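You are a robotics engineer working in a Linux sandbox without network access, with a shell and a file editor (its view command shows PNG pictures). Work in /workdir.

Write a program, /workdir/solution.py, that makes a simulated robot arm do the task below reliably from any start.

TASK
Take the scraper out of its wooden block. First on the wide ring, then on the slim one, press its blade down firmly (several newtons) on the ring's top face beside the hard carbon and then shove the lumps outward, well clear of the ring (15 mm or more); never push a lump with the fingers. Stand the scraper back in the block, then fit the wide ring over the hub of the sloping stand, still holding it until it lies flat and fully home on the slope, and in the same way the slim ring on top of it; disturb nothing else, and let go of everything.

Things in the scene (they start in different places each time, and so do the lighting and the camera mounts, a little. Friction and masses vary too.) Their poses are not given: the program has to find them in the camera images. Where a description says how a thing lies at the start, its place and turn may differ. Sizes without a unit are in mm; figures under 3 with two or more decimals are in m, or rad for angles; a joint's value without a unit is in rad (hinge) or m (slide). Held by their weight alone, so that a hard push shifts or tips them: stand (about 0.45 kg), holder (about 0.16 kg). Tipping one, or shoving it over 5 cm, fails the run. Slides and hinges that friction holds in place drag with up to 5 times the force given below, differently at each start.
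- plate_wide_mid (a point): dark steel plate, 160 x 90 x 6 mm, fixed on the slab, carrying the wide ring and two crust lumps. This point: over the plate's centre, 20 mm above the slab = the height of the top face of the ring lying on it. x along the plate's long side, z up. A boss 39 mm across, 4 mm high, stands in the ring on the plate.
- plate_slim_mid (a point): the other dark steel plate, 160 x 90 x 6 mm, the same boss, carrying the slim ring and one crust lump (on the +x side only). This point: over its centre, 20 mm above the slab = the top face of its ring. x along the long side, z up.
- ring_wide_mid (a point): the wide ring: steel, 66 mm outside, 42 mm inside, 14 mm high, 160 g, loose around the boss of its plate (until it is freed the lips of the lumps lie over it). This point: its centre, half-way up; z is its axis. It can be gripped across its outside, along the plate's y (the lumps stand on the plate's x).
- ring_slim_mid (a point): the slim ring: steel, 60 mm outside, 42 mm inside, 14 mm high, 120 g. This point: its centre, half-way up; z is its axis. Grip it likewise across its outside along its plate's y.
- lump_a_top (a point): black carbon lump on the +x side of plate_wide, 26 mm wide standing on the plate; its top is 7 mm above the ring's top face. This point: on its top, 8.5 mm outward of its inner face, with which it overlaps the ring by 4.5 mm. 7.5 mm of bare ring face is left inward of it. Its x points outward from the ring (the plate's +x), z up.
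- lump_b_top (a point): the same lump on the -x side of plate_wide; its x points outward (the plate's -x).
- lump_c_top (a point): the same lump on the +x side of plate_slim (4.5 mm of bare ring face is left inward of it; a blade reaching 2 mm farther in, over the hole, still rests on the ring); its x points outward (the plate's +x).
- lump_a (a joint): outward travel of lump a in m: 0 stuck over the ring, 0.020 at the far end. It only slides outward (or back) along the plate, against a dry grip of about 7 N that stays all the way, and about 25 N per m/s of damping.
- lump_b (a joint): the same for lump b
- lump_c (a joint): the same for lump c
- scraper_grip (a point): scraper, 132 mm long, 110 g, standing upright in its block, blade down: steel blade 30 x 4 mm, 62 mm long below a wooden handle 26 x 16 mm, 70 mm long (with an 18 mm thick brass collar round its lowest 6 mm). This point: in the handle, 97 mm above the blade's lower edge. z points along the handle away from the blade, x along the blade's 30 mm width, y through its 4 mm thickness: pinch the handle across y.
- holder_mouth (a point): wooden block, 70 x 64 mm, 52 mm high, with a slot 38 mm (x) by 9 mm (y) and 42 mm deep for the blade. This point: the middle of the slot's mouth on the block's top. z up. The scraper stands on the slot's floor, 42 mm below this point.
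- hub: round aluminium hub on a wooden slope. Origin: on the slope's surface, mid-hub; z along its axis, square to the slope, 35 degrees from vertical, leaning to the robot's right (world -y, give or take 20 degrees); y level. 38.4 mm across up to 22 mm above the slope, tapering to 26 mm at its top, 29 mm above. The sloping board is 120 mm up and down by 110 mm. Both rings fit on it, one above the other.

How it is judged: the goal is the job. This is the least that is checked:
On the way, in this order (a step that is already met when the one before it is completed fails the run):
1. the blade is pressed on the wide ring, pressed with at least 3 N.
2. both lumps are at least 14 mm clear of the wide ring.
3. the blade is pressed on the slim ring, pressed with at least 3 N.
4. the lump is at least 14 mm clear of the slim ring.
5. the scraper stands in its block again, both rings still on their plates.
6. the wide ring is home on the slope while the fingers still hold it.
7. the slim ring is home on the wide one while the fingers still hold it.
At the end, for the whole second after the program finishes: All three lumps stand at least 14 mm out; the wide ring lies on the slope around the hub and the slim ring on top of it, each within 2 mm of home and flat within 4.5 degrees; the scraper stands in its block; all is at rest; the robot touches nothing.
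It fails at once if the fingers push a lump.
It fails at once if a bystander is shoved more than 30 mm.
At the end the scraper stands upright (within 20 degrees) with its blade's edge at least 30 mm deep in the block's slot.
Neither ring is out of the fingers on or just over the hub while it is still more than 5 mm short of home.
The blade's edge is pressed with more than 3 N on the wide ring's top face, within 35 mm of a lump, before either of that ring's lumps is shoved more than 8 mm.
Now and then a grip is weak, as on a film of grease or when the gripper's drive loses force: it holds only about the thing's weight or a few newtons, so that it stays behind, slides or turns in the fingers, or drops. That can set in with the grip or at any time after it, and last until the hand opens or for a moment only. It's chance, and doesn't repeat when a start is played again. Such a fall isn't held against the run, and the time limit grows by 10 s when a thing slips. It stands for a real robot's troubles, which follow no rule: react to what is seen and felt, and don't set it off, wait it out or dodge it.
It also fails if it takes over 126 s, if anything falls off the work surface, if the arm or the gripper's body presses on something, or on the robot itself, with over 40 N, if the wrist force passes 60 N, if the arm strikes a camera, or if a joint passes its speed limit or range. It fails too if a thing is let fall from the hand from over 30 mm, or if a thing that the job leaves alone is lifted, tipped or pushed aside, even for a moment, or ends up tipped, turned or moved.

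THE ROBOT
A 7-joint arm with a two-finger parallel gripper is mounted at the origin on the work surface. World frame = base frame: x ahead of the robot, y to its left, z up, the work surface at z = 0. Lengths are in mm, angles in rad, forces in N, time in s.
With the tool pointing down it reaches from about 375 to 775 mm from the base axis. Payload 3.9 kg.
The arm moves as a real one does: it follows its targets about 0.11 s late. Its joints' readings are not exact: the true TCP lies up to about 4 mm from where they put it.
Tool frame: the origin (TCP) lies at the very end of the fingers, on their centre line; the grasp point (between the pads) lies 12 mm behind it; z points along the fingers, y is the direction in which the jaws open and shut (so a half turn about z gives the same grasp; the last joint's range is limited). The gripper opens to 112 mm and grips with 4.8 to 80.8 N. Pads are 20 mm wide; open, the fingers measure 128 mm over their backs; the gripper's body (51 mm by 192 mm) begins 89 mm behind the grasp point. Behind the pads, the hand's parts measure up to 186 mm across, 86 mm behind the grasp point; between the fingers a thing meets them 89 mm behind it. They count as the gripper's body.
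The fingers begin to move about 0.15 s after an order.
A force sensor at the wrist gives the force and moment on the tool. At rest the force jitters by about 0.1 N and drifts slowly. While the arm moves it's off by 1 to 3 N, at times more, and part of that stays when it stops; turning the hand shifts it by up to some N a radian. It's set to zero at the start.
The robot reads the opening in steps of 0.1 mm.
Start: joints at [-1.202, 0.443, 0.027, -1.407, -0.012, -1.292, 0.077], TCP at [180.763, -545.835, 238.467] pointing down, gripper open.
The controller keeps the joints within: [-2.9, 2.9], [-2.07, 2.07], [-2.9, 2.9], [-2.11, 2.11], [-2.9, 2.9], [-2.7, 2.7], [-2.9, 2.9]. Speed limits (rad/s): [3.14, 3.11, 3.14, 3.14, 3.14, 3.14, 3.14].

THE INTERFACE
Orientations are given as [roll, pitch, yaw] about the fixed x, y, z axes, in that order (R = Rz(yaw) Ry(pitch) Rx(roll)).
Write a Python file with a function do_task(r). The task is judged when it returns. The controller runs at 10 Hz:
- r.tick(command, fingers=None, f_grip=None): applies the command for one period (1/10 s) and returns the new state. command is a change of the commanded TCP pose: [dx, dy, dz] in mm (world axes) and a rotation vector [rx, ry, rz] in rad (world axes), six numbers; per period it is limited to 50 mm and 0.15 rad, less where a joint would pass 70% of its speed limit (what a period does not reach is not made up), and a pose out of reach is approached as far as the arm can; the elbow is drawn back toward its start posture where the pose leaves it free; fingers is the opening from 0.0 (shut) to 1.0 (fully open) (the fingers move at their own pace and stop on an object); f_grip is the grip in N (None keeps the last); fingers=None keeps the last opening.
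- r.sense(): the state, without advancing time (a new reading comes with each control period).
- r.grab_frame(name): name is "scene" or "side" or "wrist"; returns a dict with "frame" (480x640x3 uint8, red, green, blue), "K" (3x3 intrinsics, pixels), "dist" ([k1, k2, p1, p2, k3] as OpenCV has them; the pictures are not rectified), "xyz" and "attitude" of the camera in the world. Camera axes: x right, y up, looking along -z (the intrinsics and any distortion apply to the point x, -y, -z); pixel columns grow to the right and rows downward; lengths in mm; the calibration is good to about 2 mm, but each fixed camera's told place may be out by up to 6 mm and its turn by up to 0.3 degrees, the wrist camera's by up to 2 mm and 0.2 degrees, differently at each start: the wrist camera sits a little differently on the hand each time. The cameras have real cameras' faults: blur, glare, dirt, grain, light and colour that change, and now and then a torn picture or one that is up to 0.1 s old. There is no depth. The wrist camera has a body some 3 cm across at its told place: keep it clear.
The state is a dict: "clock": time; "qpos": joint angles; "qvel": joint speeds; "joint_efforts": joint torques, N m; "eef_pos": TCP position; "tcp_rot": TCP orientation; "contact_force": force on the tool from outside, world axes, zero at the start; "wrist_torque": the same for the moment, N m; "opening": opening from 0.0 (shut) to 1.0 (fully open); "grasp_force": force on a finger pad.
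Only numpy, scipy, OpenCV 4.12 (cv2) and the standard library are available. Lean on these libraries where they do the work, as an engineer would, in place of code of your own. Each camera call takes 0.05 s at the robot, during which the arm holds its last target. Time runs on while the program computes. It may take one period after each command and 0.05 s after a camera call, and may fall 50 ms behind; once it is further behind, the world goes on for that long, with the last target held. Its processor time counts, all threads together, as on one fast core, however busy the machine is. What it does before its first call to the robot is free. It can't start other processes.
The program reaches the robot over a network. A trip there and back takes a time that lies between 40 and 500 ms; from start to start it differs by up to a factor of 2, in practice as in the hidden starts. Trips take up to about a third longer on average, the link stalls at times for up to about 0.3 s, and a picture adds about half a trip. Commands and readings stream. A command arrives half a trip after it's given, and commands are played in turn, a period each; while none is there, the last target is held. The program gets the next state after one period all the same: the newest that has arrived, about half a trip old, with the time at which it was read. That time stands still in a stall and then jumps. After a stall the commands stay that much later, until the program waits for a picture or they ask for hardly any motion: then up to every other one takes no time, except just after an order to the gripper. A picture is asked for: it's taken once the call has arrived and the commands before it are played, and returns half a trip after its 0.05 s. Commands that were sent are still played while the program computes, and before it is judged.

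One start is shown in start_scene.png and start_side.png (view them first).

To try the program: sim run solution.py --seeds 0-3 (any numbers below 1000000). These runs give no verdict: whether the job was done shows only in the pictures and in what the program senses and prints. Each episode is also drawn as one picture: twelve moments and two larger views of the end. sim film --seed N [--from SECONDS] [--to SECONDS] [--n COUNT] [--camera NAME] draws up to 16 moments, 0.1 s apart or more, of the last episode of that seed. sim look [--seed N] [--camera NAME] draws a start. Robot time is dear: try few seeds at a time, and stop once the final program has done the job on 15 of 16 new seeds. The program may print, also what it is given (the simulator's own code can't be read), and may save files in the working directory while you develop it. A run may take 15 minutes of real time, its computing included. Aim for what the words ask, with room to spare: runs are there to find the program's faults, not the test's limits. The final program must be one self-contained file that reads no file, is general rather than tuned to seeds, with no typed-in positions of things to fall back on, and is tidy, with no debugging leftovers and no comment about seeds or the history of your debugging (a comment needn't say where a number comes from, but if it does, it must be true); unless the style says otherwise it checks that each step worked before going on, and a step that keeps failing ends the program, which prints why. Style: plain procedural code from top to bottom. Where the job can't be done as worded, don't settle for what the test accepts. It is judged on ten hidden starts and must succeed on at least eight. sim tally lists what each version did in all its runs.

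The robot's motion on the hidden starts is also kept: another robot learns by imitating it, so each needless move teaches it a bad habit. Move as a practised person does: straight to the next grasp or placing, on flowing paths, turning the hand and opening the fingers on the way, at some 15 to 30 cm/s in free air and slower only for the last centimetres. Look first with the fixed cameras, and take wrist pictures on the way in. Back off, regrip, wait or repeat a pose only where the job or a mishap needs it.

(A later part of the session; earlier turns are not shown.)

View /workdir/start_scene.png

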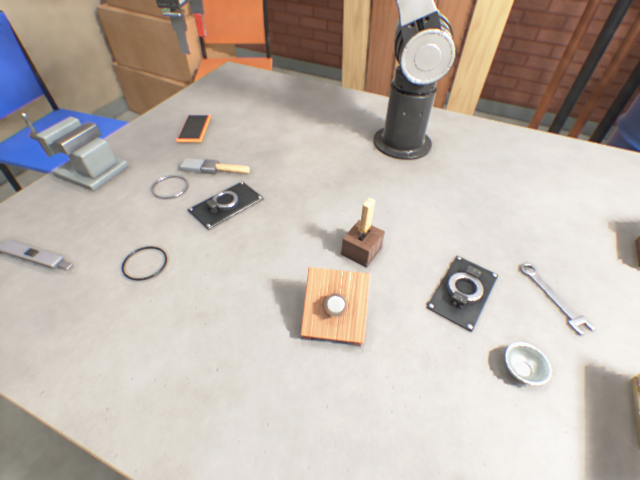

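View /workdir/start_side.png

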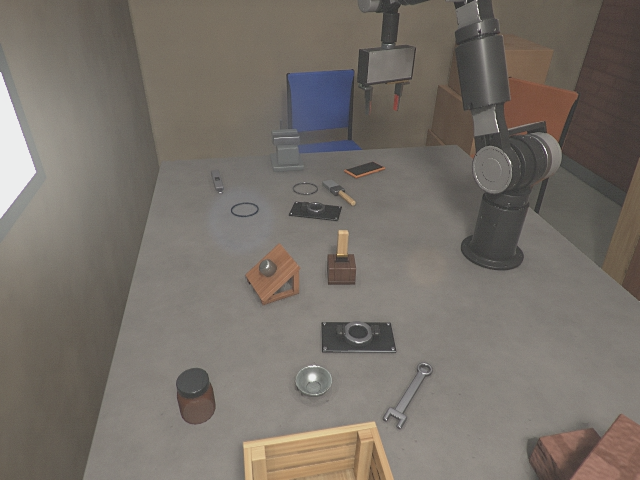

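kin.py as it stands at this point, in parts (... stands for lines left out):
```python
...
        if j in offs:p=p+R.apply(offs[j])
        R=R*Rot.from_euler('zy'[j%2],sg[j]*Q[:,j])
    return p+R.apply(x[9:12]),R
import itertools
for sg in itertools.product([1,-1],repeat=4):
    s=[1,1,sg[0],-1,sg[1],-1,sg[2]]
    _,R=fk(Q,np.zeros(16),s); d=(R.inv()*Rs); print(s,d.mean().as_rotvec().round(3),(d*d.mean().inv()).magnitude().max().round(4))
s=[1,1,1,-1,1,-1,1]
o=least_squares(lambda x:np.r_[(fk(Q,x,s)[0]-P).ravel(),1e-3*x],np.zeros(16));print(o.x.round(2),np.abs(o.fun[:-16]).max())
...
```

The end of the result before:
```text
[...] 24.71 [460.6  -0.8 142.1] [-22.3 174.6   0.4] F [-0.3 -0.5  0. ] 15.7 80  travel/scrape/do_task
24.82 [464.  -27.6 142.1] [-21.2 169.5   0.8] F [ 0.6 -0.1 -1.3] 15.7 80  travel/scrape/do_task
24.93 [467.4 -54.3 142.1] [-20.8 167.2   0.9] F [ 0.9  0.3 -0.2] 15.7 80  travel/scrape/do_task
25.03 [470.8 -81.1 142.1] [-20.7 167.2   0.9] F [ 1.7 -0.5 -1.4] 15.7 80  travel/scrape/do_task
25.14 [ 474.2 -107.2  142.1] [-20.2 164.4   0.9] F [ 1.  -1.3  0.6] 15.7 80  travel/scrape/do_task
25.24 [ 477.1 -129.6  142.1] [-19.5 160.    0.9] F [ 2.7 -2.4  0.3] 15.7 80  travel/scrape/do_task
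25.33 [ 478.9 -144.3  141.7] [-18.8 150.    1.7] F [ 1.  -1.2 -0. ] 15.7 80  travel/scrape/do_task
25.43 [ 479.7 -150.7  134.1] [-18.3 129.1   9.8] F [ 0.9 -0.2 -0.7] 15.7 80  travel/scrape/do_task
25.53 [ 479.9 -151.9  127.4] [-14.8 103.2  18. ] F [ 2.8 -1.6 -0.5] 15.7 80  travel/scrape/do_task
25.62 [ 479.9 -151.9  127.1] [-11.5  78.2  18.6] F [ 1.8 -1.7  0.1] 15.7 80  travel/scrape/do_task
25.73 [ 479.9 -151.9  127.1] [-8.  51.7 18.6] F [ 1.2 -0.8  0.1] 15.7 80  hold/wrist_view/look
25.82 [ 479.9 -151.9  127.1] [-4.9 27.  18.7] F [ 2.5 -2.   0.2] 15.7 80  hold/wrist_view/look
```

```bash
cd /workdir; python3 - <<'E'
s=open('vis.py').read()
s=s.replace('''"warmth": (red - blue) / (grey + 30),
            "free"''','''"warmth": (red - blue) / (grey + 30),
            "yellow": (np.minimum(red, green) - blue) / (grey + 30), "free"''')
s=s.replace('''HUB = pose(''','''SCRAPER = np.vstack([box(30, 4, 0, 62, 4, ("sides", "bottom")), box(29, 18, 62, 68, 2, ("bottom",)), HANDLE])
LYING = pose((-100, 0, 11), turn("y", np.pi / 2) @ turn("z", np.pi / 2))    # on its flat, about the handle's middle
HUB = pose(''')
open('vis.py','w').write(s)
E
cat > task.py <<'E'


def first_look(r):
    """Find everything with the fixed cameras. Plates, block and stand have their origins on the table."""
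    for _ in range(3):
        views = [make_view(r.grab_frame(name)) for name in ("scene", "side")]
        plates, scene = find_plates(views)
        stand, scene["stand"] = find_wooden(views, STAND, (45,), 28, np.radians(np.arange(-180, 180, 10)))
        off_stand = np.linalg.norm(TABLE - scene["stand"][:2, 3], axis=2) > 90
        holder, scene["holder"] = find_wooden(views, HOLDER, (20, 45, 90, 110, 130), 10,
                                              np.radians(np.arange(-90, 90, 10)), off_stand)
        print("first %.2f %.2f %.2f" % (plates, stand, holder))  #D
        if plates > 0.2 and stand > 0.35 and holder > 0.3:
            return {**scene, "first views": views, "lumps": {"wide": [1, -1], "slim": None}, "drag": {}}
    raise Failure("the fixed cameras do not show both plates, the block and the stand")


# ---------------------------------------------------------------- the arm
# A hand pose is [x, y, z, roll, tilt, yaw]. Upright is roll = tilt = 0, and a positive tilt leans
# the hand about the jaws' axis toward its camera. The yaw is not wrapped: it fixes the way round.

PERIOD, MAX_OPENING = 0.1, 112.0
LINKS = np.array([(0, 0, 0), (0, 76.4, 276.6), (0, 0, 0), (0, -68.7, 465.6),
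                  (0, 0, 0), (0, -46.3, 386.9), (0, 0, 351.4)])
JOINT_SIGNS = (1, 1, 1, -1, 1, -1, 1)
NEAREST, FARTHEST = 432.0, 838.0      # usable distances from the shoulder to the wrist


def tool_pose(hand):
    return pose(hand[:3], turn("z", hand[5]) @ turn("y", hand[4]) @ turn("x", np.pi + hand[3]))


def hand_at(tool, near_yaw):
    roll, tilt, yaw = Rotation.from_matrix(tool[:3, :3]).as_euler("xyz")
    return np.r_[tool[:3, 3], wrap(roll - np.pi), tilt, near_yaw + wrap(yaw - near_yaw)]


def hand_for(point, yaw, tilt=0.0, roll=0.0, local=(0, 0, 0)):
    """The hand pose that brings a point of the tool frame to a point of the world."""
    hand = np.array([0, 0, 0, roll, tilt, yaw], float)
    return shifted(hand, point - place(tool_pose(hand), local))


def shifted(hand, offset):
    return hand + np.r_[offset, 0, 0, 0]


def nearest_yaw(yaw, reference):
    """The yaw, give or take half turns, that is nearest to the reference."""
    return reference + wrap(2 * (yaw - reference)) / 2


def wrist_place(hand):
    """The wrist's distance from the shoulder and its bearing from the base."""
    wrist = place(tool_pose(hand), (0, 0, -LINKS[-1, 2])) - (0, 0, LINKS[1, 2])
    return np.linalg.norm(wrist), np.arctan2(wrist[1], wrist[0])


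def reachable(hand):
    """Whether the arm gets there, elbow up, with room left in its joints."""
    goal = tool_pose(hand)
    stretch, bearing = wrist_place(hand)
    if not NEAREST + 5 < stretch < FARTHEST or abs(bearing - hand[5]) > np.pi:
        return False

    def error(joints):
        position, rotation = np.zeros(3), np.eye(3)
        for i, angle in enumerate(np.insert(joints, 2, 0)):
            position = position + rotation @ LINKS[i]
            rotation = rotation @ turn("zy"[i % 2], JOINT_SIGNS[i] * angle)
        return np.r_[(position - goal[:3, 3]) / 300, (rotation * (-1, -1, 1) - goal[:3, :3]).ravel()]

    found = least_squares(error, [bearing, 0.6, -1.4, 0, -1.1, bearing - hand[5]], method="lm", xtol=1e-3, max_nfev=100)
    return found.cost < 1e-4 and np.all(np.abs(found.x) < (2.7, 1.9, 2.07, 2.6, 2.5, 2.6)) and abs(found.x[4]) > 0.2


def connect(r):
    """What the program knows of the arm. held: the thing in the fingers; grasp: its pose in the tool frame."""
    arm = {"r": r, "state": r.sense(), "held": None, "grasp": None, "width": 0.0, "firm": 0.0,
           "rest": np.zeros(3), "resting": 0, "last move": np.zeros(6), "lost at": None}
    arm["hand"] = hand_at(measured(arm), 0)
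    return arm


def gap(arm):
    return arm["state"]["opening"] * MAX_OPENING


def measured(arm):
    return pose(arm["state"]["eef_pos"], from_rpy(arm["state"]["tcp_rot"]))


def load(arm):
    """Force on the tool, less the sensor's reading when the hand last rested in free air."""
    return arm["state"]["contact_force"] - arm["rest"]


def step(arm, hand, opening=None, grip=None):
    """Command one period toward a hand pose (the opening is in mm), and watch the grip."""
    spin = tool_pose(hand)[:3, :3] @ tool_pose(arm["hand"])[:3, :3].T
    command = np.r_[hand[:3] - arm["hand"][:3], Rotation.from_matrix(spin).as_rotvec()]
    arm["state"] = arm["r"].tick(command, None if opening is None else opening / MAX_OPENING, grip)
    arm["last move"], arm["hand"] = hand - arm["hand"], hand
    if arm["resting"]:
        arm["rest"], arm["resting"] = arm["state"]["contact_force"], arm["resting"] - 1
    if arm["held"] and gap(arm) < arm["width"] - 5:
        arm["held"], arm["firm"], arm["lost at"] = None, 0.0, arm["state"]["eef_pos"]
        raise Mishap("it slipped out of the fingers")
    if arm["state"]["grasp_force"] < arm["firm"]:
        arm["firm"] = 0.0
        raise Mishap("the grip has gone weak")


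def hold(arm, periods):
    for _ in range(periods):
        step(arm, arm["hand"])


def brake(arm):
    move = arm["last move"]
    for share in (0.6, 0.25):
        step(arm, arm["hand"] + share * move)


def give_way(arm, offset=(0, 0, 0)):
    """Take the strain out of the arm: its target becomes where it really is, plus the offset."""
    goal = np.r_[arm["state"]["eef_pos"] + offset, arm["hand"][3:]]
    for hand in np.linspace(arm["hand"], goal, 3)[1:]:
        step(arm, hand)
    arm["last move"] = np.zeros(6)


def flowing_path(start, stops, speed):
    """Hand poses, one per period. Each stop is (pose, blend): the next leg sets off while this
    one still has blend mm to go, which rounds the corner."""
    fine = PERIOD / 10
    legs, begin = [], 0
    for goal, blend in stops:
        change = goal - start
        length, angle = np.linalg.norm(change[:3]), np.linalg.norm(change[3:])
        cruise = max(length / speed, angle / 1.2, fine)
        ramp = np.clip(np.sqrt(length + 200 * angle) / 14, 0.2, 0.6)
        done = np.cumsum(np.convolve(np.ones(round(cruise / fine)), np.hanning(round(ramp / fine))))
        done /= done[-1]
        if legs:
            begin = max(begin, legs[-1][0] + len(legs[-1][1]) - len(done))
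        legs.append((begin, done, change))
        begin += np.searchsorted(done, 1 - min(blend / max(length, 1e-6), 0.6) - 1e-9)
        start = goal
    times = np.arange(10, legs[-1][0] + len(legs[-1][1]) + 9, 10)
    return start - sum(np.outer(1 - np.interp(times - at, np.arange(len(done)), done), change)
                       for at, done, change in legs)


def paced(start, path):
    """The same path, slowed where a joint would turn too fast for the controller to keep up."""
    path = np.vstack([start, path])
    stretch, bearing = np.array([wrist_place(hand) for hand in path]).T
    upper, fore = LINKS[3, 2], LINKS[5, 2]
    elbow = np.arccos(np.clip((stretch ** 2 - upper ** 2 - fore ** 2) / (2 * upper * fore), -1, 1))
    turns = np.abs(np.diff([elbow, 1.6 * bearing - path[:, 5], 1.2 * path[:, 5]])).max(0)
    clock = np.r_[0, np.cumsum(np.maximum(turns / 0.165, 1))]
    times = np.linspace(0, clock[-1], int(np.ceil(clock[-1] - 1e-6)) + 1)[1:]
    return np.array([np.interp(times, clock, column) for column in path.T]).T


def glide(arm, *stops, speed, guard=np.inf, grip=None):
    """Move through the stops, the last of them a bare pose; a force over the guard is a mishap."""
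    for hand in paced(arm["hand"], flowing_path(arm["hand"], [*stops[:-1], (stops[-1], 0)], speed)):
        step(arm, hand, grip=grip)
        if np.linalg.norm(load(arm)) > guard:
            give_way(arm, UP * 3)
            raise Mishap("something is in the way")


def feel(arm, direction, distance, speed, force):
    """Creep along the direction until the force opposes it. Returns whether it did."""
    goal = arm["hand"][:3] @ direction + distance
    news = True
    for _ in range(int(distance / speed / PERIOD) + 20):
        clock = arm["state"]["clock"]
        advance = np.clip(goal - arm["hand"][:3] @ direction, 0, speed * PERIOD * news)
        step(arm, shifted(arm["hand"], direction * advance))
        news = arm["state"]["clock"] > clock
        calm = np.abs(arm["state"]["qvel"]).max() < 0.08
        if -load(arm) @ direction > (force if calm else 2 * force):
            return True
        if arm["state"]["eef_pos"] @ direction > goal - 0.5:
            break
    return False


def release(arm, opening):
    arm["held"], arm["firm"] = None, 0.0
    step(arm, arm["hand"], opening)
    for _ in range(25):
        if gap(arm) > min(opening - 3, arm["width"] + 6):
            return
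        hold(arm, 1)
    raise Failure("the fingers do not open")


def grip_thing(arm, name, width, force):
    """Close the fingers and check that a thing of about this width is between them."""
    step(arm, arm["hand"], 0, force)
    for count in range(25):
        before = gap(arm)
        hold(arm, 1)
        if abs(gap(arm) - before) < 0.3 and (arm["state"]["grasp_force"] > 0.7 * force or count > 12):
            break
    print("gap %.1f force %.0f" % (gap(arm), arm["state"]["grasp_force"]), load(arm).round(1))  #D
    arm["width"] = gap(arm)
    if abs(gap(arm) - width) > 4 or arm["state"]["grasp_force"] < 0.7 * force:
        arm["lost at"] = arm["state"]["eef_pos"]
        release(arm, width + 20)
        raise Mishap(f"the fingers got no firm hold of the {name}")
    arm["held"] = name


# ---------------------------------------------------------------- the wrist camera

def grid(xs, ys, zs):
    return np.stack(np.meshgrid(xs, ys, zs), -1).reshape(-1, 3)


def cover(view, points):
    """Mark the convex body with these corners as hiding what lies behind it."""
    cv2.fillConvexPoly(view["free"], cv2.convexHull(project(view, points).astype(np.int32)), 0)


def calibrate_wrist_camera(arm):
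    """Find how the camera sits on the hand from where the open pads appear."""
    for _ in range(3):
        view = make_view(arm["r"].grab_frame("wrist"))
        arm["state"] = arm["r"].sense()
        tool = measured(arm)
        met, seen = fit([view], pad_edges(), tool, (3, 3, 1.5, 0, 0, 0), (8, 4, 3))
        arm["told mount"], arm["mount"] = np.linalg.inv(tool) @ view["T"], np.linalg.inv(seen) @ view["T"]
        print("mount %.2f" % met, (arm["mount"] - arm["told mount"])[:3, 3].round(1))  #D
        if met > 0.6:
            return
    raise Failure("the wrist camera does not show the fingers")


def wrist_view(arm):
    """A wrist picture at rest, with the hand masked out. view["tool"] is the tool's pose in it."""
    hold(arm, 2)
    view = make_view(arm["r"].grab_frame("wrist"))
    arm["state"] = arm["r"].sense()
    arm["rest"], arm["resting"] = arm["state"]["contact_force"], 2
    view["tool"] = tool = view["T"] @ np.linalg.inv(arm["told mount"])
    view["T"] = tool @ arm["mount"]
    view["free"][370:] = 0
    for side in (-1, 1):
        inner = gap(arm) / 2 - 1
        cover(view, place(tool, grid((-12, 13), (side * inner, side * (inner + 10)), (-60, 1))))
        cover(view, place(tool, grid((-14, 16), (side * inner, side * (inner + 22)), (-100, -28))))
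    reached = hand_at(tool, arm["hand"][5])
    print("   off", (reached - arm["hand"])[:3].round(1), np.degrees(reached - arm["hand"])[3:].round(1)) if np.abs((reached - arm["hand"]) / (3, 3, 3, .01, .01, .01)).max() > 1 else None  #D
    if np.abs((reached - arm["hand"]) / (7, 7, 7, 0.025, 0.025, 0.025)).max() > 1:
        arm["hand"] = reached        # the controller has dropped a part of the commands
    return view


def look(arm, model, guess, z_slack, before=None, enough=0.5):
    """Refine an upright thing's pose with the wrist camera. before(view) is applied to each picture."""
    guesses = [guess @ flat_pose(0, 0, 0, angle) for angle in np.radians(np.arange(-8, 8.1, 2))]
    for _ in range(3):
        view = wrist_view(arm)
        if before:
            before(view)
        _, T = search([view], model, guesses, 18, 1.5)
        met, T = fit([view], model, T, (10, 10, z_slack, 0, 0, 0.1))
        print("look %.2f" % met, (np.linalg.inv(guess) @ T)[:3, 3].round(1), np.degrees(yaw_of(T) - yaw_of(guess)).round(1), "t=%.1f" % arm["state"]["clock"])  #D
        if met > enough:
            return view, T
        enough -= 0.1
    raise Mishap("the wrist camera does not find the thing where it should be")


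# ---------------------------------------------------------------- moving among the things

def obstacles(arm, scene):
    """Points on the things that the hand must not brush."""
    points = [place(scene["holder"], grid((-35, 0, 35), (-32, 0, 32), (25, BLOCK_TOP))),
              place(scene["stand"] @ HUB, grid(np.linspace(-60, 60, 7), np.linspace(-55, 55, 7), (0,))),
              place(scene["stand"] @ HUB, grid((-14, 14), (-14, 14), (HUB_HEIGHT,))),
              place(scene["stand"], grid((-50, 0, 50), (-52, 52), (12,))),
              place(scene["stand"], grid((-50,), (-52, 52), (35, 60)))]
    if arm["held"] != "scraper":
        points.append(place(scene["holder"], grid((-16, 16), (-11, 11), np.linspace(60, 142, 6))))
    for kind in RING_RADIUS:
        points.append(place(scene[kind], grid((-66, -47, 47, 66), (-13, 0, 13), (15, 27))))
    return np.vstack(points)


def clearance(arm, hand, opening, points):
    """Least distance from the hand, and what it carries, to the points."""
    own = np.eye(4)
    parts = [(own, (0, 0, -160), (26, 96, 62)), (own, (77, 19, -192), (20, 20, 20)), (own, (0, 0, -320), (50, 50, 100))]
    for side in (-1, 1):
        parts += [(own, (0, side * (opening / 2 + 5), -20), (11, 5, 20)),
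                  (own, (0, side * (opening / 2 + 12), -65), (15, 12, 35))]
    if arm["held"] == "scraper":
        parts.append((arm["grasp"], (0, 0, 66), (15, 9, 66)))
    elif arm["held"]:
        parts.append((arm["grasp"], (0, 0, 7), (31, 31, 7)))
    local = place(np.linalg.inv(tool_pose(hand)), points)
    outside = [np.abs((local - T[:3, 3]) @ T[:3, :3] - centre) - half for T, centre, half in parts]
    return np.linalg.norm(np.maximum(outside, 0), axis=2).min()


def travel(arm, scene, goal, straight=0.0, opening=None):
    """Go to the goal on the lowest arc that clears the things, first rising straight up by so many mm."""
    start, points = arm["hand"], obstacles(arm, scene)
    width = opening or gap(arm)
    wanted = min(25 if arm["held"] == "scraper" else 18, clearance(arm, goal, width, points) - 2)
    lowest = start[2] + straight + 25 if straight else min(start[2], goal[2])
    best = (-np.inf, None)
    for height, share in itertools.product(lowest + np.arange(0, 200, 18), (0.7, 1.0)):
        over = start + share * (goal - start)
        over[2] = height
        stops = [(shifted(start, UP * (height - start[2])), height - start[2] - straight)] if height > start[2] else []
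        stops += [(over, 80)] if height > goal[2] + 5 and height >= start[2] else []
        path = flowing_path(start, stops + [(goal, 0)], 280)
        margin = np.inf
        for hand in path:
            stretch, gone = wrist_place(hand)[0], np.linalg.norm(hand[:2] - start[:2])
            margin = min(margin, FARTHEST - stretch, stretch - NEAREST + 4,
                         clearance(arm, hand, width, points) - min(wanted, gone - 2))
        best = max(best, (margin, path), key=lambda item: item[0])
        if margin >= 0:
            break
    print("travel margin %.1f top %.0f n %d/%d" % (best[0], best[1][:, 2].max(), len(best[1]), len(paced(start, best[1]))))  #D
    for hand in paced(start, best[1]):
        step(arm, hand, opening)


def best_hand(arm, scene, options, opening):
    """Of the (cost, hand pose, ...) options, the cheapest that is in reach, counting crowding as a cost."""
    points = obstacles(arm, scene)
    ranked = [(option[0] + max(12 - clearance(arm, option[1], opening, points), 0), option) for option in options]
    for cost, option in sorted(ranked, key=lambda item: item[0]):
        if reachable(option[1]) and clearance(arm, option[1], opening, points) > 1:
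            print("best hand cost %.1f" % cost, np.degrees(option[1][3:]).round())  #D
            return option[1:]
    return None


def floor_under(scene, point, margin):
    """The height of the plate's top if the point is on one, or within the margin of one; else of the table."""
    for kind in RING_RADIUS:
        if np.all(np.abs(place(np.linalg.inv(scene[kind]), point)[:2]) < (80 + margin, 45 + margin)):
            return PLATE_TOP + scene[kind][2, 3]
    return 0.0


def survey(arm, scene):
    """Rise over the place where a thing was lost, and take a picture with each camera."""
    spot = arm["lost at"][:2]
    radius, bearing = np.linalg.norm(spot), np.arctan2(spot[1], spot[0])
    yaw = bearing + np.clip(arm["hand"][5] - bearing, -2, 2)
    travel(arm, scene, hand_for(np.r_[spot * np.clip(radius, 430, 700) / radius, 185], yaw), opening=90)
    return [wrist_view(arm)] + [make_view(arm["r"].grab_frame(name)) for name in ("scene", "side")]


# ---------------------------------------------------------------- the scraper

def take_scraper(arm, scene):
    yaw = nearest_yaw(yaw_of(scene["holder"]), 0)
    above = hand_for(place(scene["holder"], (0, 0, 165)), yaw)
    travel(arm, scene, above, straight=max(140 - arm["hand"][2], 0), opening=46)
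    _, scene["holder"] = look(arm, HOLDER, scene["holder"], 0, enough=0.45)
    yaw = nearest_yaw(yaw_of(scene["holder"]), yaw)
    glide(arm, hand_for(place(scene["holder"], (0, 0, SLOT_FLOOR + 75)), yaw), speed=160, guard=10)
    grip_thing(arm, "scraper", 16, 80)
    arm["grasp"] = pose((0, 0, arm["state"]["eef_pos"][2] - SLOT_FLOOR), turn("x", np.pi))
    arm["firm"], arm["touched"] = 50.0, False


def scraper_in_hand(arm, view):
    """The scraper's pose in the tool frame, as seen: it can only slide and turn between the pads."""
    pads = pose((0, 0, -20), turn("x", np.pi / 2))
    model = moved(np.linalg.inv(pads) @ arm["grasp"], SCRAPER)
    along = (np.linalg.inv(pads) @ arm["grasp"])[:3, 2]
    results = []
    for slide, angle in itertools.product(np.arange(-48, 17, 8), np.radians(np.arange(-21, 22, 3.5))):
        guess = view["tool"] @ pads @ flat_pose(0, 0, 0, angle) @ pose(along * slide)
        score, T = search([view], model, [guess], 4, 1)
        results.append((score - 0.001 * abs(slide) - 0.15 * abs(angle), T))
    met, T = fit([view], model, max(results, key=lambda item: item[0])[1], (3, 3, 0.4, 0, 0, 0.04))
    grasp = np.linalg.inv(view["tool"]) @ T @ np.linalg.inv(pads) @ arm["grasp"]
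    print("scraper in hand %.2f" % met, (np.linalg.inv(arm["grasp"]) @ grasp)[:3, 3].round(1), np.degrees(cv2.Rodrigues((np.linalg.inv(arm["grasp"]) @ grasp)[:3, :3])[0].ravel()).round(1))  #D
    return grasp


def collar_shift(arm, view):
    """How many pixels the brass collar's lower edge lies from where it should, in the wrist picture."""
    edge = project(view, place(view["tool"] @ arm["grasp"], grid((14.5,), (-7, -5.5, 5.5, 7), (62,))))
    steps = np.arange(-30, 30.1, 0.5)
    yellow = sample(view["yellow"], edge[:, None] + steps[:, None] * (0, 1)).mean(0)
    return steps[4 + np.argmax(yellow[8:] - yellow[:-8])]


def look_past_scraper(arm, model, guess, z_slack):
    """Look at a thing while checking that the scraper still sits in the fingers as it did."""
    def check(view):
        shift = collar_shift(arm, view)
        print("collar", shift)  #D
        if abs(shift) > 11:
            raise Mishap("the scraper has moved in the fingers")
        cover(view, place(view["tool"] @ arm["grasp"], grid((-18, 18), (-10, 10), (58, 132))))

    return look(arm, model, guess, z_slack, check)


def ring_radius_seen(view, plate):
    radii = np.arange(25, 38, 0.25)
    angles = np.radians(np.r_[40:141:5, 220:321:5])
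    rays = np.c_[np.cos(angles), np.sin(angles), 0 * angles]
    pixels = project(view, place(plate, rays[:, None] * radii[:, None] + UP * RING_TOP))
    light = sample(view["light"], pixels)[sample(view["free"], pixels).all(1)]
    return radii[3 + np.argmax(np.abs(light[:, 6:] - light[:, :-6]).mean(0))]


def press_blade(arm, distance):
    """Lower the blade on to the ring and check that it presses firmly. Returns the TCP's height."""
    if not feel(arm, -UP, distance, 2.5 if arm["touched"] else 3.5, 2.2):
        raise Mishap("the blade does not meet the ring")
    firm = 0
    for _ in range(15):
        firm += load(arm)[2] > 5
        if firm == 2:
            return arm["state"]["eef_pos"][2]
        strain = arm["state"]["eef_pos"][2] - arm["hand"][2]
        step(arm, shifted(arm["hand"], -UP * 0.25 * (strain < 1.4)))
    give_way(arm, UP * 2)
    raise Mishap("the blade gives way under the pressure")


def shove(arm, scene, lump, face, out, level):
    """Push the lump, whose inner face started at the point face, to its end stop, with the TCP at the
    given level. Returns how far the blade has got and whether a lump resisted it."""
    sent, drag = [0.0] * 5, scene["drag"].get(lump, 0.0)
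    step(arm, np.r_[arm["hand"][:2], level, arm["hand"][3:]])
    try:
        for count in range(120):
            gone = (place(measured(arm), arm["grasp"][:3, 3]) - face) @ out + 2
            push = -load(arm) @ out
            if 4 < gone < LUMP_TRAVEL - 3:
                scene["drag"][lump] = drag = max(drag, push)
            stopped = gone > LUMP_TRAVEL - 2.5 and push > max(drag, 7) + 3.5
            if stopped or gone > LUMP_TRAVEL + 6 or np.linalg.norm(load(arm)) > 47:
                break
            if gap(arm) > arm["width"] + 2.5:
                raise Mishap("the scraper prises the fingers apart")
            # Commands show in the readings some five periods later; the arm sags under the push.
            sent.append(np.clip(0.3 * (LUMP_TRAVEL + 1 - gone - sum(sent[-5:])), 0.8 if push < 25 else 0.5, 2.0))
            low = level - arm["state"]["eef_pos"][2] + max(load(arm)[2], 0) / 10 if count > 4 else 0
            step(arm, shifted(arm["hand"], out * sent[-1] + UP * np.clip(0.15 * low, -0.4, 0.4)))
    finally:
        give_way(arm, 3 * (UP - out))
    print("shove gone %.1f drag %.1f push %.1f" % (gone, drag, push))  #D
    return gone, push > 4


def scrape(arm, scene, kind, straight):
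    """Clear what is left of one ring's lumps."""
    edge = arm["grasp"][:3, 3]
    for _ in range(2):
        yaw = nearest_yaw(yaw_of(scene[kind]) + np.pi / 2, np.clip(arm["hand"][5], -1, 1))
        travel(arm, scene, hand_for(place(scene[kind], (0, 0, 62)), yaw, local=edge), straight)
        view, plate = look_past_scraper(arm, PLATE_AND_SCREWS, scene[kind], 4)
        scene[kind] = plate
        print("radius", kind, ring_radius_seen(view, plate))  #D
        if scene["drag"] or ring_radius_seen(view, plate) > 31.7:
            break
        scene["wide"], scene["slim"], straight = scene["slim"], scene["wide"], 0
    else:
        raise Failure("neither plate carries the wide ring")
    if scene["lumps"][kind] is None:
        scores = [search([view], loaded_plate(kind), [T], 1, 0.5, 0.5)[0] for T in (plate, plate @ HALF_TURN)]
        print("side", np.round(scores, 2))  #D
        scene["lumps"][kind] = [1 if scores[0] > scores[1] else -1]

    yaw = nearest_yaw(yaw_of(plate) + np.pi / 2, yaw)
    face = RING_RADIUS[kind] - LIP
    lumps, approach = scene["lumps"][kind], []
    while lumps:
        out = lumps[0] * plate[:3, 0]
        lean_back = np.radians(5) * np.sign(out @ turn("z", yaw)[:, 1])
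        spot = hand_for(place(plate, (0, 0, RING_TOP)) + out * (face - 5.5), yaw, roll=lean_back, local=edge)
        window = 2.0 if arm["touched"] else 4.0
        glide(arm, *approach, (shifted(spot, UP * 13), 10), shifted(spot, UP * window), speed=120)
        touch = press_blade(arm, 2 * window + 3)
        print("touch %.1f" % (touch - spot[2]), load(arm).round(1))  #D
        if touch > spot[2] + window + 1.5:
            give_way(arm, UP * 5)
            raise Mishap("the blade has come down on something too early")
        edge[2] += touch - spot[2]
        arm["touched"] = True
        gone, resisted = shove(arm, scene, (kind, lumps[0]), plate[:3, 3] + out * face, out, touch + 1.5)
        if not resisted and kind == "slim":
            lumps[0] *= -1
        if not resisted or not LUMP_TRAVEL - 2.5 < gone < LUMP_TRAVEL + 6:
            raise Mishap("the lump has not been pushed to its stop")
        lumps.pop(0)
        approach = [(shifted(arm["hand"], UP * 9 - out * 4), 5)]


def hand_over_slot(arm, scene, height, yaw, aside=0.0):
    """The hand pose that holds the scraper upright with its edge at this height, turned near to the yaw."""
    tools = [scene["holder"] @ pose((0, aside, height)) @ spin @ np.linalg.inv(arm["grasp"]) for spin in (np.eye(4), HALF_TURN)]
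    return min((hand_at(tool, yaw) for tool in tools), key=lambda hand: abs(hand[5] - yaw))


def lower_into_slot(arm, scene, doubt):
    """Stand the scraper in the block and let go; its length is known to doubt mm. The grip is eased,
    so that the scraper gives way rather than the block."""
    yaw = arm["hand"][5]
    arm["firm"] = 0.0
    glide(arm, (hand_over_slot(arm, scene, BLOCK_TOP + 8 + doubt, yaw), 6),
          hand_over_slot(arm, scene, SLOT_FLOOR + doubt, yaw), speed=60, guard=9, grip=15)
    touched = feel(arm, -UP, 2 * doubt + 2, 2 + doubt / 2, 2)
    depth = BLOCK_TOP - place(measured(arm), arm["grasp"][:3, 3])[2]
    print("floor", touched, "%.1f" % depth, load(arm).round(1))  #D
    give_way(arm)
    if depth < 32:
        raise Mishap("the blade has stuck in the slot's mouth")
    arm["lost at"] = arm["state"]["eef_pos"]
    release(arm, arm["width"] + 26)
    if not touched:
        raise Mishap("the blade did not reach the slot's floor")


def return_scraper(arm, scene):
    arm["firm"] = 0.0
    travel(arm, scene, hand_over_slot(arm, scene, BLOCK_TOP + 25, 0), 8)
    _, scene["holder"] = look_past_scraper(arm, BLOCK, scene["holder"], 0)
    lower_into_slot(arm, scene, 3)


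def return_slipped_scraper(arm, scene, yaw):
    """Stand the scraper in the block when it may have moved in the fingers."""
    arm["firm"] = 0.0
    arm["grasp"] = scraper_in_hand(arm, wrist_view(arm))
    edge = place(np.linalg.inv(scene["holder"]) @ tool_pose(arm["hand"]), arm["grasp"][:3, 3])
    travel(arm, scene, hand_over_slot(arm, scene, BLOCK_TOP + 25, yaw), max(35 - edge[2], 0))
    view, scene["holder"] = look(arm, BLOCK, scene["holder"], 0)
    arm["grasp"] = scraper_in_hand(arm, view)
    for aside in (0, 3.5, -3.5, 7, -7):
        glide(arm, (shifted(arm["hand"], UP * 4), 0), (hand_over_slot(arm, scene, BLOCK_TOP + 10, yaw, aside), 0),
              hand_over_slot(arm, scene, BLOCK_TOP + 8, yaw, aside), speed=60, grip=25)
        if not feel(arm, -UP, 20, 8, 3):
            touched = feel(arm, -UP, 42, 10, 3)
            print("floor", touched, BLOCK_TOP - place(measured(arm), arm["grasp"][:3, 3])[2])  #D
            give_way(arm)
            arm["lost at"] = arm["state"]["eef_pos"]
            release(arm, arm["width"] + 26)
            return
        give_way(arm, UP * 2)
    raise Mishap("the blade does not find the slot")


def scraper_stands(scene, views):
    """Whether both fixed cameras see the handle above the block, as they did at first."""
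    probes = place(scene["holder"], grid((-6, 0, 6), (-6, 0, 6), np.arange(90, 136, 5)))
    return all(sample(now["yellow"], project(now, probes)).mean() > 0.4 * sample(first["yellow"], project(first, probes)).mean()
               for now, first in zip(views, scene["first views"]))


def pick_up_scraper(arm, scene, views):
    """Take the fallen scraper across its handle's width, with the hand aslant so that it can stand it up.
    Returns the hand's yaw for that."""
    model = moved(LYING, SCRAPER)
    new = sum(np.clip(from_above(now, "yellow", 14) - cv2.dilate(from_above(first, "yellow", 14), np.ones((3, 3))), 0, 0.15)
              for now, first in zip(views[1:], scene["first views"]))
    new = cv2.GaussianBlur(new, (0, 0), 3)
    found = []
    for i, j in best_spots(new, 3, 100):
        floor = floor_under(scene, (*TABLE[i, j], 0), 0)
        guesses = [flat_pose(*TABLE[i, j], floor, yaw) for yaw in np.radians(np.arange(0, 360, 6))]
        score, T = search(views, model, guesses, 21, 3, 1.8)
        print("lying %.2f %.3f" % (score, new[i, j]), T[:3, 3].round(), np.degrees(yaw_of(T)).round())  #D
        found.append((score * new[i, j], T))
    lying = max(found, key=lambda item: item[0])[1]

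    def grips(lying):
        floor = floor_under(scene, lying[:3, 3], 25)
        for lean, along, (flip, turns) in itertools.product(np.radians(np.arange(50, 9, -10)), (-10, 5, 18),
                                                            ((1, 0), (-1, 1), (-1, -1))):
            point = np.r_[place(lying, (along, 0, 0))[:2], floor + 3 + 10.5 * np.sin(lean)]
            yield 3 * (1 - lean) + abs(along) / 40 + (flip > 0), hand_for(point, yaw_of(lying) + turns * np.pi, flip * lean)

    for refine in (True, False):
        choice = best_hand(arm, scene, grips(lying), 50)
        if choice is None:
            raise Failure("the scraper has fallen where the hand cannot take it")
        if refine:
            travel(arm, scene, shifted(choice[0], UP * 50), opening=50)
            _, lying = look(arm, model, lying, 3, enough=0.45)
    travel(arm, scene, shifted(choice[0], UP * 45))
    glide(arm, shifted(choice[0], UP * 6), speed=70, guard=8)
    if feel(arm, -UP, 6, 7, 3):
        give_way(arm, UP)
    grip_thing(arm, "scraper", 26.5, 70)
    grasp = np.linalg.inv(measured(arm)) @ lying @ LYING
    grasp[1, 3] = 0
    arm["grasp"] = grasp
    glide(arm, shifted(arm["hand"], UP * 70), speed=150)


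def restand_scraper(arm, scene):
    """After a mishap, get the scraper standing in its block with the hand off it."""
    brake(arm)
    if not arm["held"]:
        views = survey(arm, scene)
        if scraper_stands(scene, views[1:]):
            return
        pick_up_scraper(arm, scene, views)
    hands = [hand_over_slot(arm, scene, SLOT_FLOOR, yaw) for yaw in (-2, 0, 2)]
    choice = best_hand(arm, {**scene, "holder": pose((0, 0, -500))}, [(abs(hand[5] - arm["hand"][5]), hand) for hand in hands], gap(arm))
    if choice is None:
        raise Failure("the arm cannot stand the scraper up")
    return_slipped_scraper(arm, scene, choice[0][5])


def clear_lumps(arm, scene):
    """Scrape both rings and put the scraper back, starting over from the block after each mishap."""
    for attempt in range(5):
        try:
            if attempt:
                restand_scraper(arm, scene)
            left = [kind for kind in RING_RADIUS if scene["lumps"][kind] != []]
            if left:
                take_scraper(arm, scene)
                for kind in left:
                    scrape(arm, scene, kind, 62 if kind == left[0] else 8)
                return_scraper(arm, scene)
            return
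        except Mishap as mishap:
            print(f"scraper, at {arm['state']['clock']:.0f} s: {mishap}")
    raise Failure("the scraping keeps going wrong")


# ---------------------------------------------------------------- the rings

def ring_grasp(lean):
    """The ring's pose (origin under its centre) in the frame of a hand that leans so far from its axis."""
    return np.linalg.inv(tool_pose([0, 0, 2.5 + 10.5 * np.sin(lean), 0, -lean, 0]))


def hand_over_hub(scene, grasp, lean, height):
    return hand_for(place(scene["stand"] @ HUB, (0, 0, height)), yaw_of(scene["stand"]), SLOPE - lean, local=grasp[:3, 3])


def lean_needed(scene):
    """The arm cannot always reach square to the slope, so it holds the rings aslant by this much."""
    for lean in np.radians(np.arange(5, 36, 2.5)):
        if wrist_place(hand_over_hub(scene, ring_grasp(lean), lean, 60))[0] < FARTHEST - 14:
            break
    return lean


def ring_opening(kind):
    return 2 * RING_RADIUS[kind] + 18


def take_ring(arm, scene, kind, lean, fallen=None):
    """Grip the ring on its plate, between the lumps, or at the pose where it has fallen."""
    ring = scene[kind] @ pose((0, 0, PLATE_TOP)) if fallen is None else fallen
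    asides = np.radians(np.arange(-30, 31, 15) if fallen is None else np.arange(-90, 90, 15))
    options = []
    for aside, halves in itertools.product(asides, (-1, 0, 1)):
        yaw = yaw_of(ring) + aside + halves * np.pi
        cost = abs(yaw - yaw_of(scene["stand"])) + 0.5 * abs(yaw - arm["hand"][5]) + 2 * abs(aside) * (fallen is None)
        options.append((cost, hand_for(ring[:3, 3], yaw, -lean, local=ring_grasp(lean)[:3, 3])))
    choice = best_hand(arm, scene, options, ring_opening(kind))
    if choice is None:
        raise Mishap("the hand cannot get at the ring")
    at_block = np.linalg.norm(arm["hand"][:2] - scene["holder"][:2, 3]) < 30
    straight = max(146 - arm["hand"][2], 0) if at_block else 22 * (arm["hand"][2] < 120)
    travel(arm, scene, shifted(choice[0], UP * 55), straight, ring_opening(kind))
    model = ring_model(kind, RING_HEIGHT)
    if fallen is None:
        view, scene[kind] = look(arm, PLATE_AND_SCREWS, scene[kind], 2.5)
        met, ring = fit([view], model, scene[kind] @ pose((0, 0, PLATE_TOP)), (3, 3, 0, 0, 0, 0), (5, 3, 2))
        print("ring %.2f" % met, (np.linalg.inv(scene[kind]) @ ring)[:3, 3].round(1))  #D
    else:
        _, ring = look(arm, either_way(model), ring, 0)
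    hand = hand_for(ring[:3, 3], choice[0][5], -lean, local=ring_grasp(lean)[:3, 3])
    if fallen is None:
        glide(arm, hand, speed=120, guard=12)
    else:
        glide(arm, (shifted(hand, UP * 30), 8), shifted(hand, UP * 8), speed=60, guard=8)
        if feel(arm, -UP, 8, 7, 3):
            give_way(arm, UP)
    grip_thing(arm, f"{kind} ring", 2 * RING_RADIUS[kind] - 1, 45)
    arm["grasp"] = ring_grasp(lean)


def press_home(arm, scene, kind, seat, doubt):
    """Press the held ring flat on its seat, and only then let go."""
    hub = scene["stand"] @ HUB
    touched = feel(arm, -hub[:3, 2], 2 * doubt + 4, 4, 2.5)
    hold(arm, 3)
    short = place(np.linalg.inv(hub) @ measured(arm), arm["grasp"][:3, 3])[2] - seat
    print("seat", touched, "%.1f" % short, load(arm).round(1), arm["state"]["grasp_force"].__round__())  #D
    if short > 5:
        give_way(arm, hub[:3, 2] * 3)
        raise Mishap("the ring sticks short of home")
    held_firmly = arm["state"]["grasp_force"] > 0.6 * SEATING_GRIP
    arm["lost at"] = arm["state"]["eef_pos"]
    release(arm, ring_opening(kind))
    if not touched or not held_firmly:
        raise Mishap("the grip was too weak to press the ring home")


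def fit_ring(arm, scene, kind, lean, seat):
    """Carry the held ring to the hub and down it. The eased grip lets the ring settle flat."""
    def measure_ring(view):
        model = either_way(ring_model(kind, RING_HEIGHT))
        _, T = search([view], model, [view["tool"] @ arm["grasp"]], 9, 0.75)
        met, T = fit([view], model, T, (3, 3, 0, 0, 0, 0), (3, 2))
        print("in hand %.2f" % met, (np.linalg.inv(view["tool"] @ arm["grasp"]) @ T)[:3, 3].round(1))  #D
        if met > 0.3:
            arm["grasp"] = np.linalg.inv(view["tool"]) @ T
        cover(view, place(T, np.vstack([circle(RING_RADIUS[kind] + 2, z, 24)[:, :3] for z in (0, RING_HEIGHT)])))

    on_hub = np.linalg.norm(arm["hand"][:2] - scene["stand"][:2, 3]) < 45
    above = hand_over_hub(scene, arm["grasp"], lean, HUB_HEIGHT + 22)
    if on_hub:
        glide(arm, above, speed=60)
    else:
        travel(arm, scene, above, 24)
    _, scene["stand"] = look(arm, BOARD, scene["stand"], 3, measure_ring)
    glide(arm, (hand_over_hub(scene, arm["grasp"], lean, HUB_HEIGHT + 8), 8),
          hand_over_hub(scene, arm["grasp"], lean, seat + 3), speed=40, guard=10, grip=SEATING_GRIP)
    press_home(arm, scene, kind, seat, 3)


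def regrip_on_hub(arm, scene, kind, lean, seat):
    """The ring has slid on to the hub by itself: take hold of it there and press it home."""
    grasp = ring_grasp(lean)
    travel(arm, scene, hand_over_hub(scene, grasp, lean, HUB_HEIGHT + 22), opening=ring_opening(kind))
    _, scene["stand"] = look(arm, BOARD, scene["stand"], 3)
    glide(arm, hand_over_hub(scene, grasp, lean, seat + 2), speed=60, guard=8)
    grip_thing(arm, f"{kind} ring", 2 * RING_RADIUS[kind] - 1, SEATING_GRIP)
    arm["grasp"] = grasp
    press_home(arm, scene, kind, seat, 2)


def find_ring(arm, scene, kind, seat, tried):
    """The likeliest pose of a lost ring that has not been tried yet, and whether that is on the hub."""
    views = survey(arm, scene)
    score = 0
    for view in views:
        field = edge_field([from_above(view, "light", RING_HEIGHT + 3)], 0.7)
        circles = [match_outline(field, circle(radius, 0, 64), 0) for radius in (BORE, RING_RADIUS[kind])]
        score = score + maximum_filter(np.maximum(np.minimum(*circles), 0), 3)
    model = either_way(ring_model(kind, RING_HEIGHT))
    hub = scene["stand"] @ HUB @ pose((0, 0, seat))
    taken = [hub[:2, 3], scene["slim"][:2, 3]] if kind == "wide" else [hub[:2, 3]]
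    places = [(np.mean([search([view], model, [hub], 4, 1)[0] for view in views]) - 0.2 * bool(seat), hub, True)]
    for i, j in best_spots(score, 6, 60):
        if np.linalg.norm(TABLE[i, j] - taken, axis=1).min() > 35:
            guess = flat_pose(*TABLE[i, j], floor_under(scene, (*TABLE[i, j], 0), 5), 0)
            places.append((np.mean([search([view], model, [guess], 10, 1)[0] for view in views]), guess, False))
    print("ring places", [(round(s, 2), T[:3, 3].round().tolist()) for s, T, _ in places])  #D
    _, ring, on_hub = max(places, key=lambda item: item[0] - 0.15 * sum(np.linalg.norm(item[1][:2, 3] - p) < 25 for p in tried))
    tried.append(ring[:2, 3])
    return ring, on_hub


def mount_ring(arm, scene, kind, seat):
    """Bring one ring home, seat mm up the hub, finding it again after each mishap."""
    lean, tried = lean_needed(scene), []
    arm["lost at"] = scene[kind][:3, 3]
    for attempt in range(5):
        try:
            if attempt == 0:
                take_ring(arm, scene, kind, lean)
            else:
                brake(arm)
            if not arm["held"]:
                ring, on_hub = find_ring(arm, scene, kind, seat, tried)
                if on_hub:
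                    regrip_on_hub(arm, scene, kind, lean, seat)
                    return
                take_ring(arm, scene, kind, lean, ring)
                tried.clear()
            fit_ring(arm, scene, kind, lean, seat)
            return
        except Mishap as mishap:
            print(f"{kind} ring, at {arm['state']['clock']:.0f} s: {mishap}")
    raise Failure(f"the {kind} ring cannot be brought home")


# ---------------------------------------------------------------- the job

def do_task(r):
    arm = connect(r)
    try:
        scene = first_look(r)
        calibrate_wrist_camera(arm)
        clear_lumps(arm, scene)
        mount_ring(arm, scene, "wide", 0.0)
        mount_ring(arm, scene, "slim", RING_HEIGHT)
        glide(arm, shifted(arm["hand"], UP * 55), speed=180)
        wrist_view(arm)  #D
        hold(arm, 3)
    except Failure as failure:
        print(f"stopped: {failure}")
E
python3 - <<'E'
s=open('/workdir/vis.py').read()
s=s.replace('import cv2\n','import itertools\n\nimport cv2\n',1)
s=s.replace('''UP = np.array([0.0, 0.0, 1.0])
''','''UP = np.array([0.0, 0.0, 1.0])
SEATING_GRIP = 20.0          # N


class Mishap(Exception):
    """A step went wrong in a way that can be put right."""


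class Failure(Exception):
    """The job cannot be finished."""
''')
s=s.replace('''HALF_TURN = ''','''def either_way(model):
    """The model without its claims as to which side of an edge is brighter."""
    return np.c_[model[:, :12], np.zeros(len(model))]


HALF_TURN = ''',1)
s=s.replace('''BLOCK = box''','''PLATE_AND_SCREWS = np.vstack([PLATE, SCREWS, SCREWS])      # the screws cast no shadows, so they count double
BLOCK = box''',1)
open('/workdir/vis.py','w').write(s)
E
cat > build.sh <<'E'
cat vis.py task.py | grep -v '  #D$' > solution.py
cat vis.py task.py wrap.py > dev.py
E
sh build.sh; sim run dev.py --seeds 1-3
```

```text
seed 1: ran (67.42 s, 0.61 s of it while the program computed)
  peaks (forces smoothed over 0.04 s; joint_speed as a share of its limit): {'wrist_N': 33.24, 'joint_speed': 0.56}
  printed:
    first 0.39 0.62 0.52
    mount 1.00 [ 1.7  3.1 -0.3]
    travel margin 7.3 top 238 n 30/30
    look 0.56 [-6.   1.8  0. ] 0.5 t=5.7
    gap 15.7 force 80 [ 0.2 -0.  -0.8]
    travel margin 2.0 top 172 n 22/24
    collar -2.5
    look 0.87 [-9.3  2.6  0.8] -0.1 t=10.9
    radius wide 33.25
    touch -1.2 [-2.8  0.7 13.7]
    shove gone 21.9 drag 13.3 push 17.4
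    touch 0.4 [-0.5  1.8 14.7]
    shove gone 20.4 drag 14.0 push 17.8
    travel margin 2.0 top 169 n 29/29
    collar -3.5
    look 0.92 [-5.5 -5.6  0.8] -0.9 t=26.5
    radius slim 29.75
    side [0.82 0.69]
    touch -0.8 [-1.7  0.8  9.5]
    shove gone 22.1 drag 13.3 push 18.3
    travel margin 1.7 top 151 n 32/32
    collar -3.5
    look 0.75 [-2.1  0.7  0. ] -0.9 t=36.8
    floor True 40.7 [-0.7  0.3  4. ]
    best hand cost 1.4 [  0. -22.  53.]
    travel margin 13.0 top 171 n 20/21
    look 0.78 [ 2.5  0.1 -0.4] 0.1 t=43.1
    ring 0.79 [-0.1 -0.3  6. ]
    gap 64.8 force 45 [ 0.1  0.1 -0.1]
    travel margin 4.0 top 134 n 20/21
    in hand 0.55 [ 0.3 -0.4 -0. ]
    look 1.00 [-2.6 -1.2  1.3] -1.1 t=47.8
    seat True 1.8 [3.1 0.2 7.4] 20
    best hand cost 0.9 [  0. -22. -26.]
    travel margin 0.6 top 106 n 28/28
       off [ 1.7 -1.5  3.3] [ 0.2 -0.3 -0.2]
    look 0.97 [ 2.2  0.5 -1.3] -0.0 t=54.7
    ring 0.84 [0.5 0.1 6. ]
    gap 58.0 force 45 [-1.6  0.5  6.4]
    travel margin 2.1 top 115 n 29/29
    in hand 0.72 [ 0.1  0.1 -0. ]
    look 1.00 [-2.  -0.4  0.3] -0.3 t=60.1
    seat True -0.6 [ 4.5 -0.   8.5] 20
    saved runs/r23124433729.pkl clock 65.8
seed 2: ran (71.94 s, 0.74 s of it while the program computed)
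  peaks (forces smoothed over 0.04 s; joint_speed as a share of its limit): {'wrist_N': 22.69, 'joint_speed': 0.47}
  printed:
    first 0.27 0.63 0.51
    mount 1.00 [ 2.4  1.3 -1.3]
    travel margin 6.6 top 238 n 28/28
    look 0.49 [ -4.6 -13.1   0. ] -0.4 t=5.1
    gap 15.7 force 80 [ 0.1  0.  -1. ]
    travel margin 2.0 top 172 n 24/25
    collar -5.5
    look 0.79 [-10.3  -8.    0. ] -0.4 t=10.1
    radius wide 32.5
    touch -1.0 [-3.1  0.1 12.5]
    shove gone 22.2 drag 10.5 push 15.0
    touch 0.6 [-0.9  0.1  8.4]
    shove gone 20.0 drag 13.7 push 18.0
    travel margin 2.0 top 169 n 26/26
    collar -4.5
    look 0.89 [ -9.8 -10.7   0.2] -1.1 t=25.1
    radius slim 30.25
    side [0.8  0.65]
    touch -0.8 [-2.4  1.6 10.8]
    shove gone 22.4 drag 13.4 push 18.2
    travel margin 1.6 top 151 n 21/21
    collar -4.5
    look 0.63 [-1.2  0.3  0. ] -0.1 t=34.4
    floor True 40.9 [-1.   0.4  4.4]
    best hand cost 0.2 [  0. -22.  -3.]
    travel margin 10.8 top 171 n 25/25
    look 0.74 [ 2.2 -0.8 -0.2] -0.1 t=41.2
    ring 0.75 [0.2 0.2 6. ]
    gap 64.9 force 45 [ 0.2 -0.2 -1.7]
    travel margin 1.1 top 115 n 20/20
    in hand 0.64 [ 1.9 -0.5  0. ]
    look 0.88 [ -5.3 -10.2   1.6] -1.4 t=45.5
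    seat True 3.6 [ 4.2 -1.7  8.4] 21
    best hand cost 0.8 [  0. -20.   5.]
    travel margin 1.9 top 163 n 24/24
    look 0.81 [1.9 0.8 0.1] 0.3 t=51.6
    ring 0.89 [0.4 0.  6. ]
    gap 58.4 force 45 [-0.2 -0.4 -0.6]
    travel margin 4.0 top 169 n 22/22
    slim ring, at 54 s: it slipped out of the fingers
    travel margin 52.5 top 185 n 9/9
    ring places [(np.float64(0.12), [680.0, 23.0, 66.0]), (np.float64(0.58), [504.0, -191.0, 6.0]), (np.float64(0.29), [564.0, -203.0, 6.0]), (np.float64(0.29), [570.0, -203.0, 6.0]), (np.float64(0.29), [567.0, -203.0, 6.0]), (np.float64(0.38), [636.0, -302.0, 0.0]), (np.float64(0.38), [639.0, -302.0, 0.0])]
    best hand cost 0.5 [  0. -20.  15.]
    travel margin 35.1 top 185 n 10/10
    look 0.91 [-1.  -3.2  0. ] 8.0 t=58.4
    gap 58.1 force 45 [-0.1 -0.  -1.3]
    travel margin 2.0 top 169 n 23/23
    in hand 0.51 [ 1.1 -0.4  0. ]
    look 0.86 [ 0.6 -2.1 -0.6] -0.4 t=65.9
    seat True 1.2 [ 3.6 -0.8  4.2] 20
    saved runs/r23148063898.pkl clock 70.4
seed 3: ran (61.55 s, 0.65 s of it while the program computed)
  peaks (forces smoothed over 0.04 s; joint_speed as a share of its limit): {'wrist_N': 20.48, 'joint_speed': 0.47}
  printed:
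    first 0.43 0.66 0.58
    mount 0.98 [0.7 1.7 0.4]
    travel margin 7.4 top 238 n 28/28
    look 0.63 [-2.9  1.2  0. ] -1.1 t=5.1
    gap 15.7 force 80 [-0.2 -0.2 -1.1]
    travel margin 2.0 top 172 n 21/23
    collar -2.0
    look 0.91 [-3.1  3.   0.3] -0.1 t=10.0
    radius wide 33.25
    touch -0.7 [-1.2  0.8  8.2]
    shove gone 21.2 drag 12.9 push 16.7
    touch 0.3 [-0.1  0.9  7.9]
    shove gone 21.2 drag 12.9 push 16.9
    travel margin 2.0 top 137 n 31/31
    collar -3.5
    look 0.96 [-6.2 -2.   0.7] -0.3 t=25.8
    radius slim 29.75
    side [0.71 0.64]
    touch -0.6 [-1.6 -0.8  7.6]
    shove gone 21.3 drag 13.1 push 17.0
    travel margin 0.4 top 151 n 24/24
    collar -5.5
    look 0.68 [0.1 0.4 0. ] -0.3 t=34.4
    floor True 41.3 [-0.4  0.4  4.5]
    best hand cost 0.5 [  0. -25.   3.]
    travel margin 12.0 top 171 n 22/22
    look 0.73 [ 1.6  0.1 -3. ] -0.1 t=40.2
    ring 0.98 [-0.5 -0.3  6. ]
    gap 65.5 force 45 [-0.6  1.2  5.2]
    travel margin 4.0 top 167 n 29/29
    in hand 0.75 [-0.2 -0.2 -0. ]
    look 0.87 [-1.1  1.9 -0.5] -1.6 t=45.5
    seat True 2.9 [-0.  -2.5  5.9] 20
    best hand cost 2.2 [  0. -25. -36.]
    travel margin 1.2 top 107 n 23/23
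    look 0.85 [ 0.9 -2.1  1.9] 0.2 t=51.2
    ring 0.66 [0.3 0.5 6. ]
    gap 57.7 force 43 [-0.1  0.2  0.5]
    travel margin 4.0 top 137 n 25/25
    in hand 0.48 [-0.3 -0.6  0. ]
    look 0.90 [0.  0.1 1.5] -0.2 t=56.1
    seat True 4.6 [ 3.7 -2.3  7.3] 21
    saved runs/r23120376405.pkl clock 60.0
seed 1 drawn, picture: /workdir/pics/film_27_1.png
seed 2 drawn, picture: /workdir/pics/film_27_2.png
seed 3 drawn, picture: /workdir/pics/film_27_3.png
3 run
```

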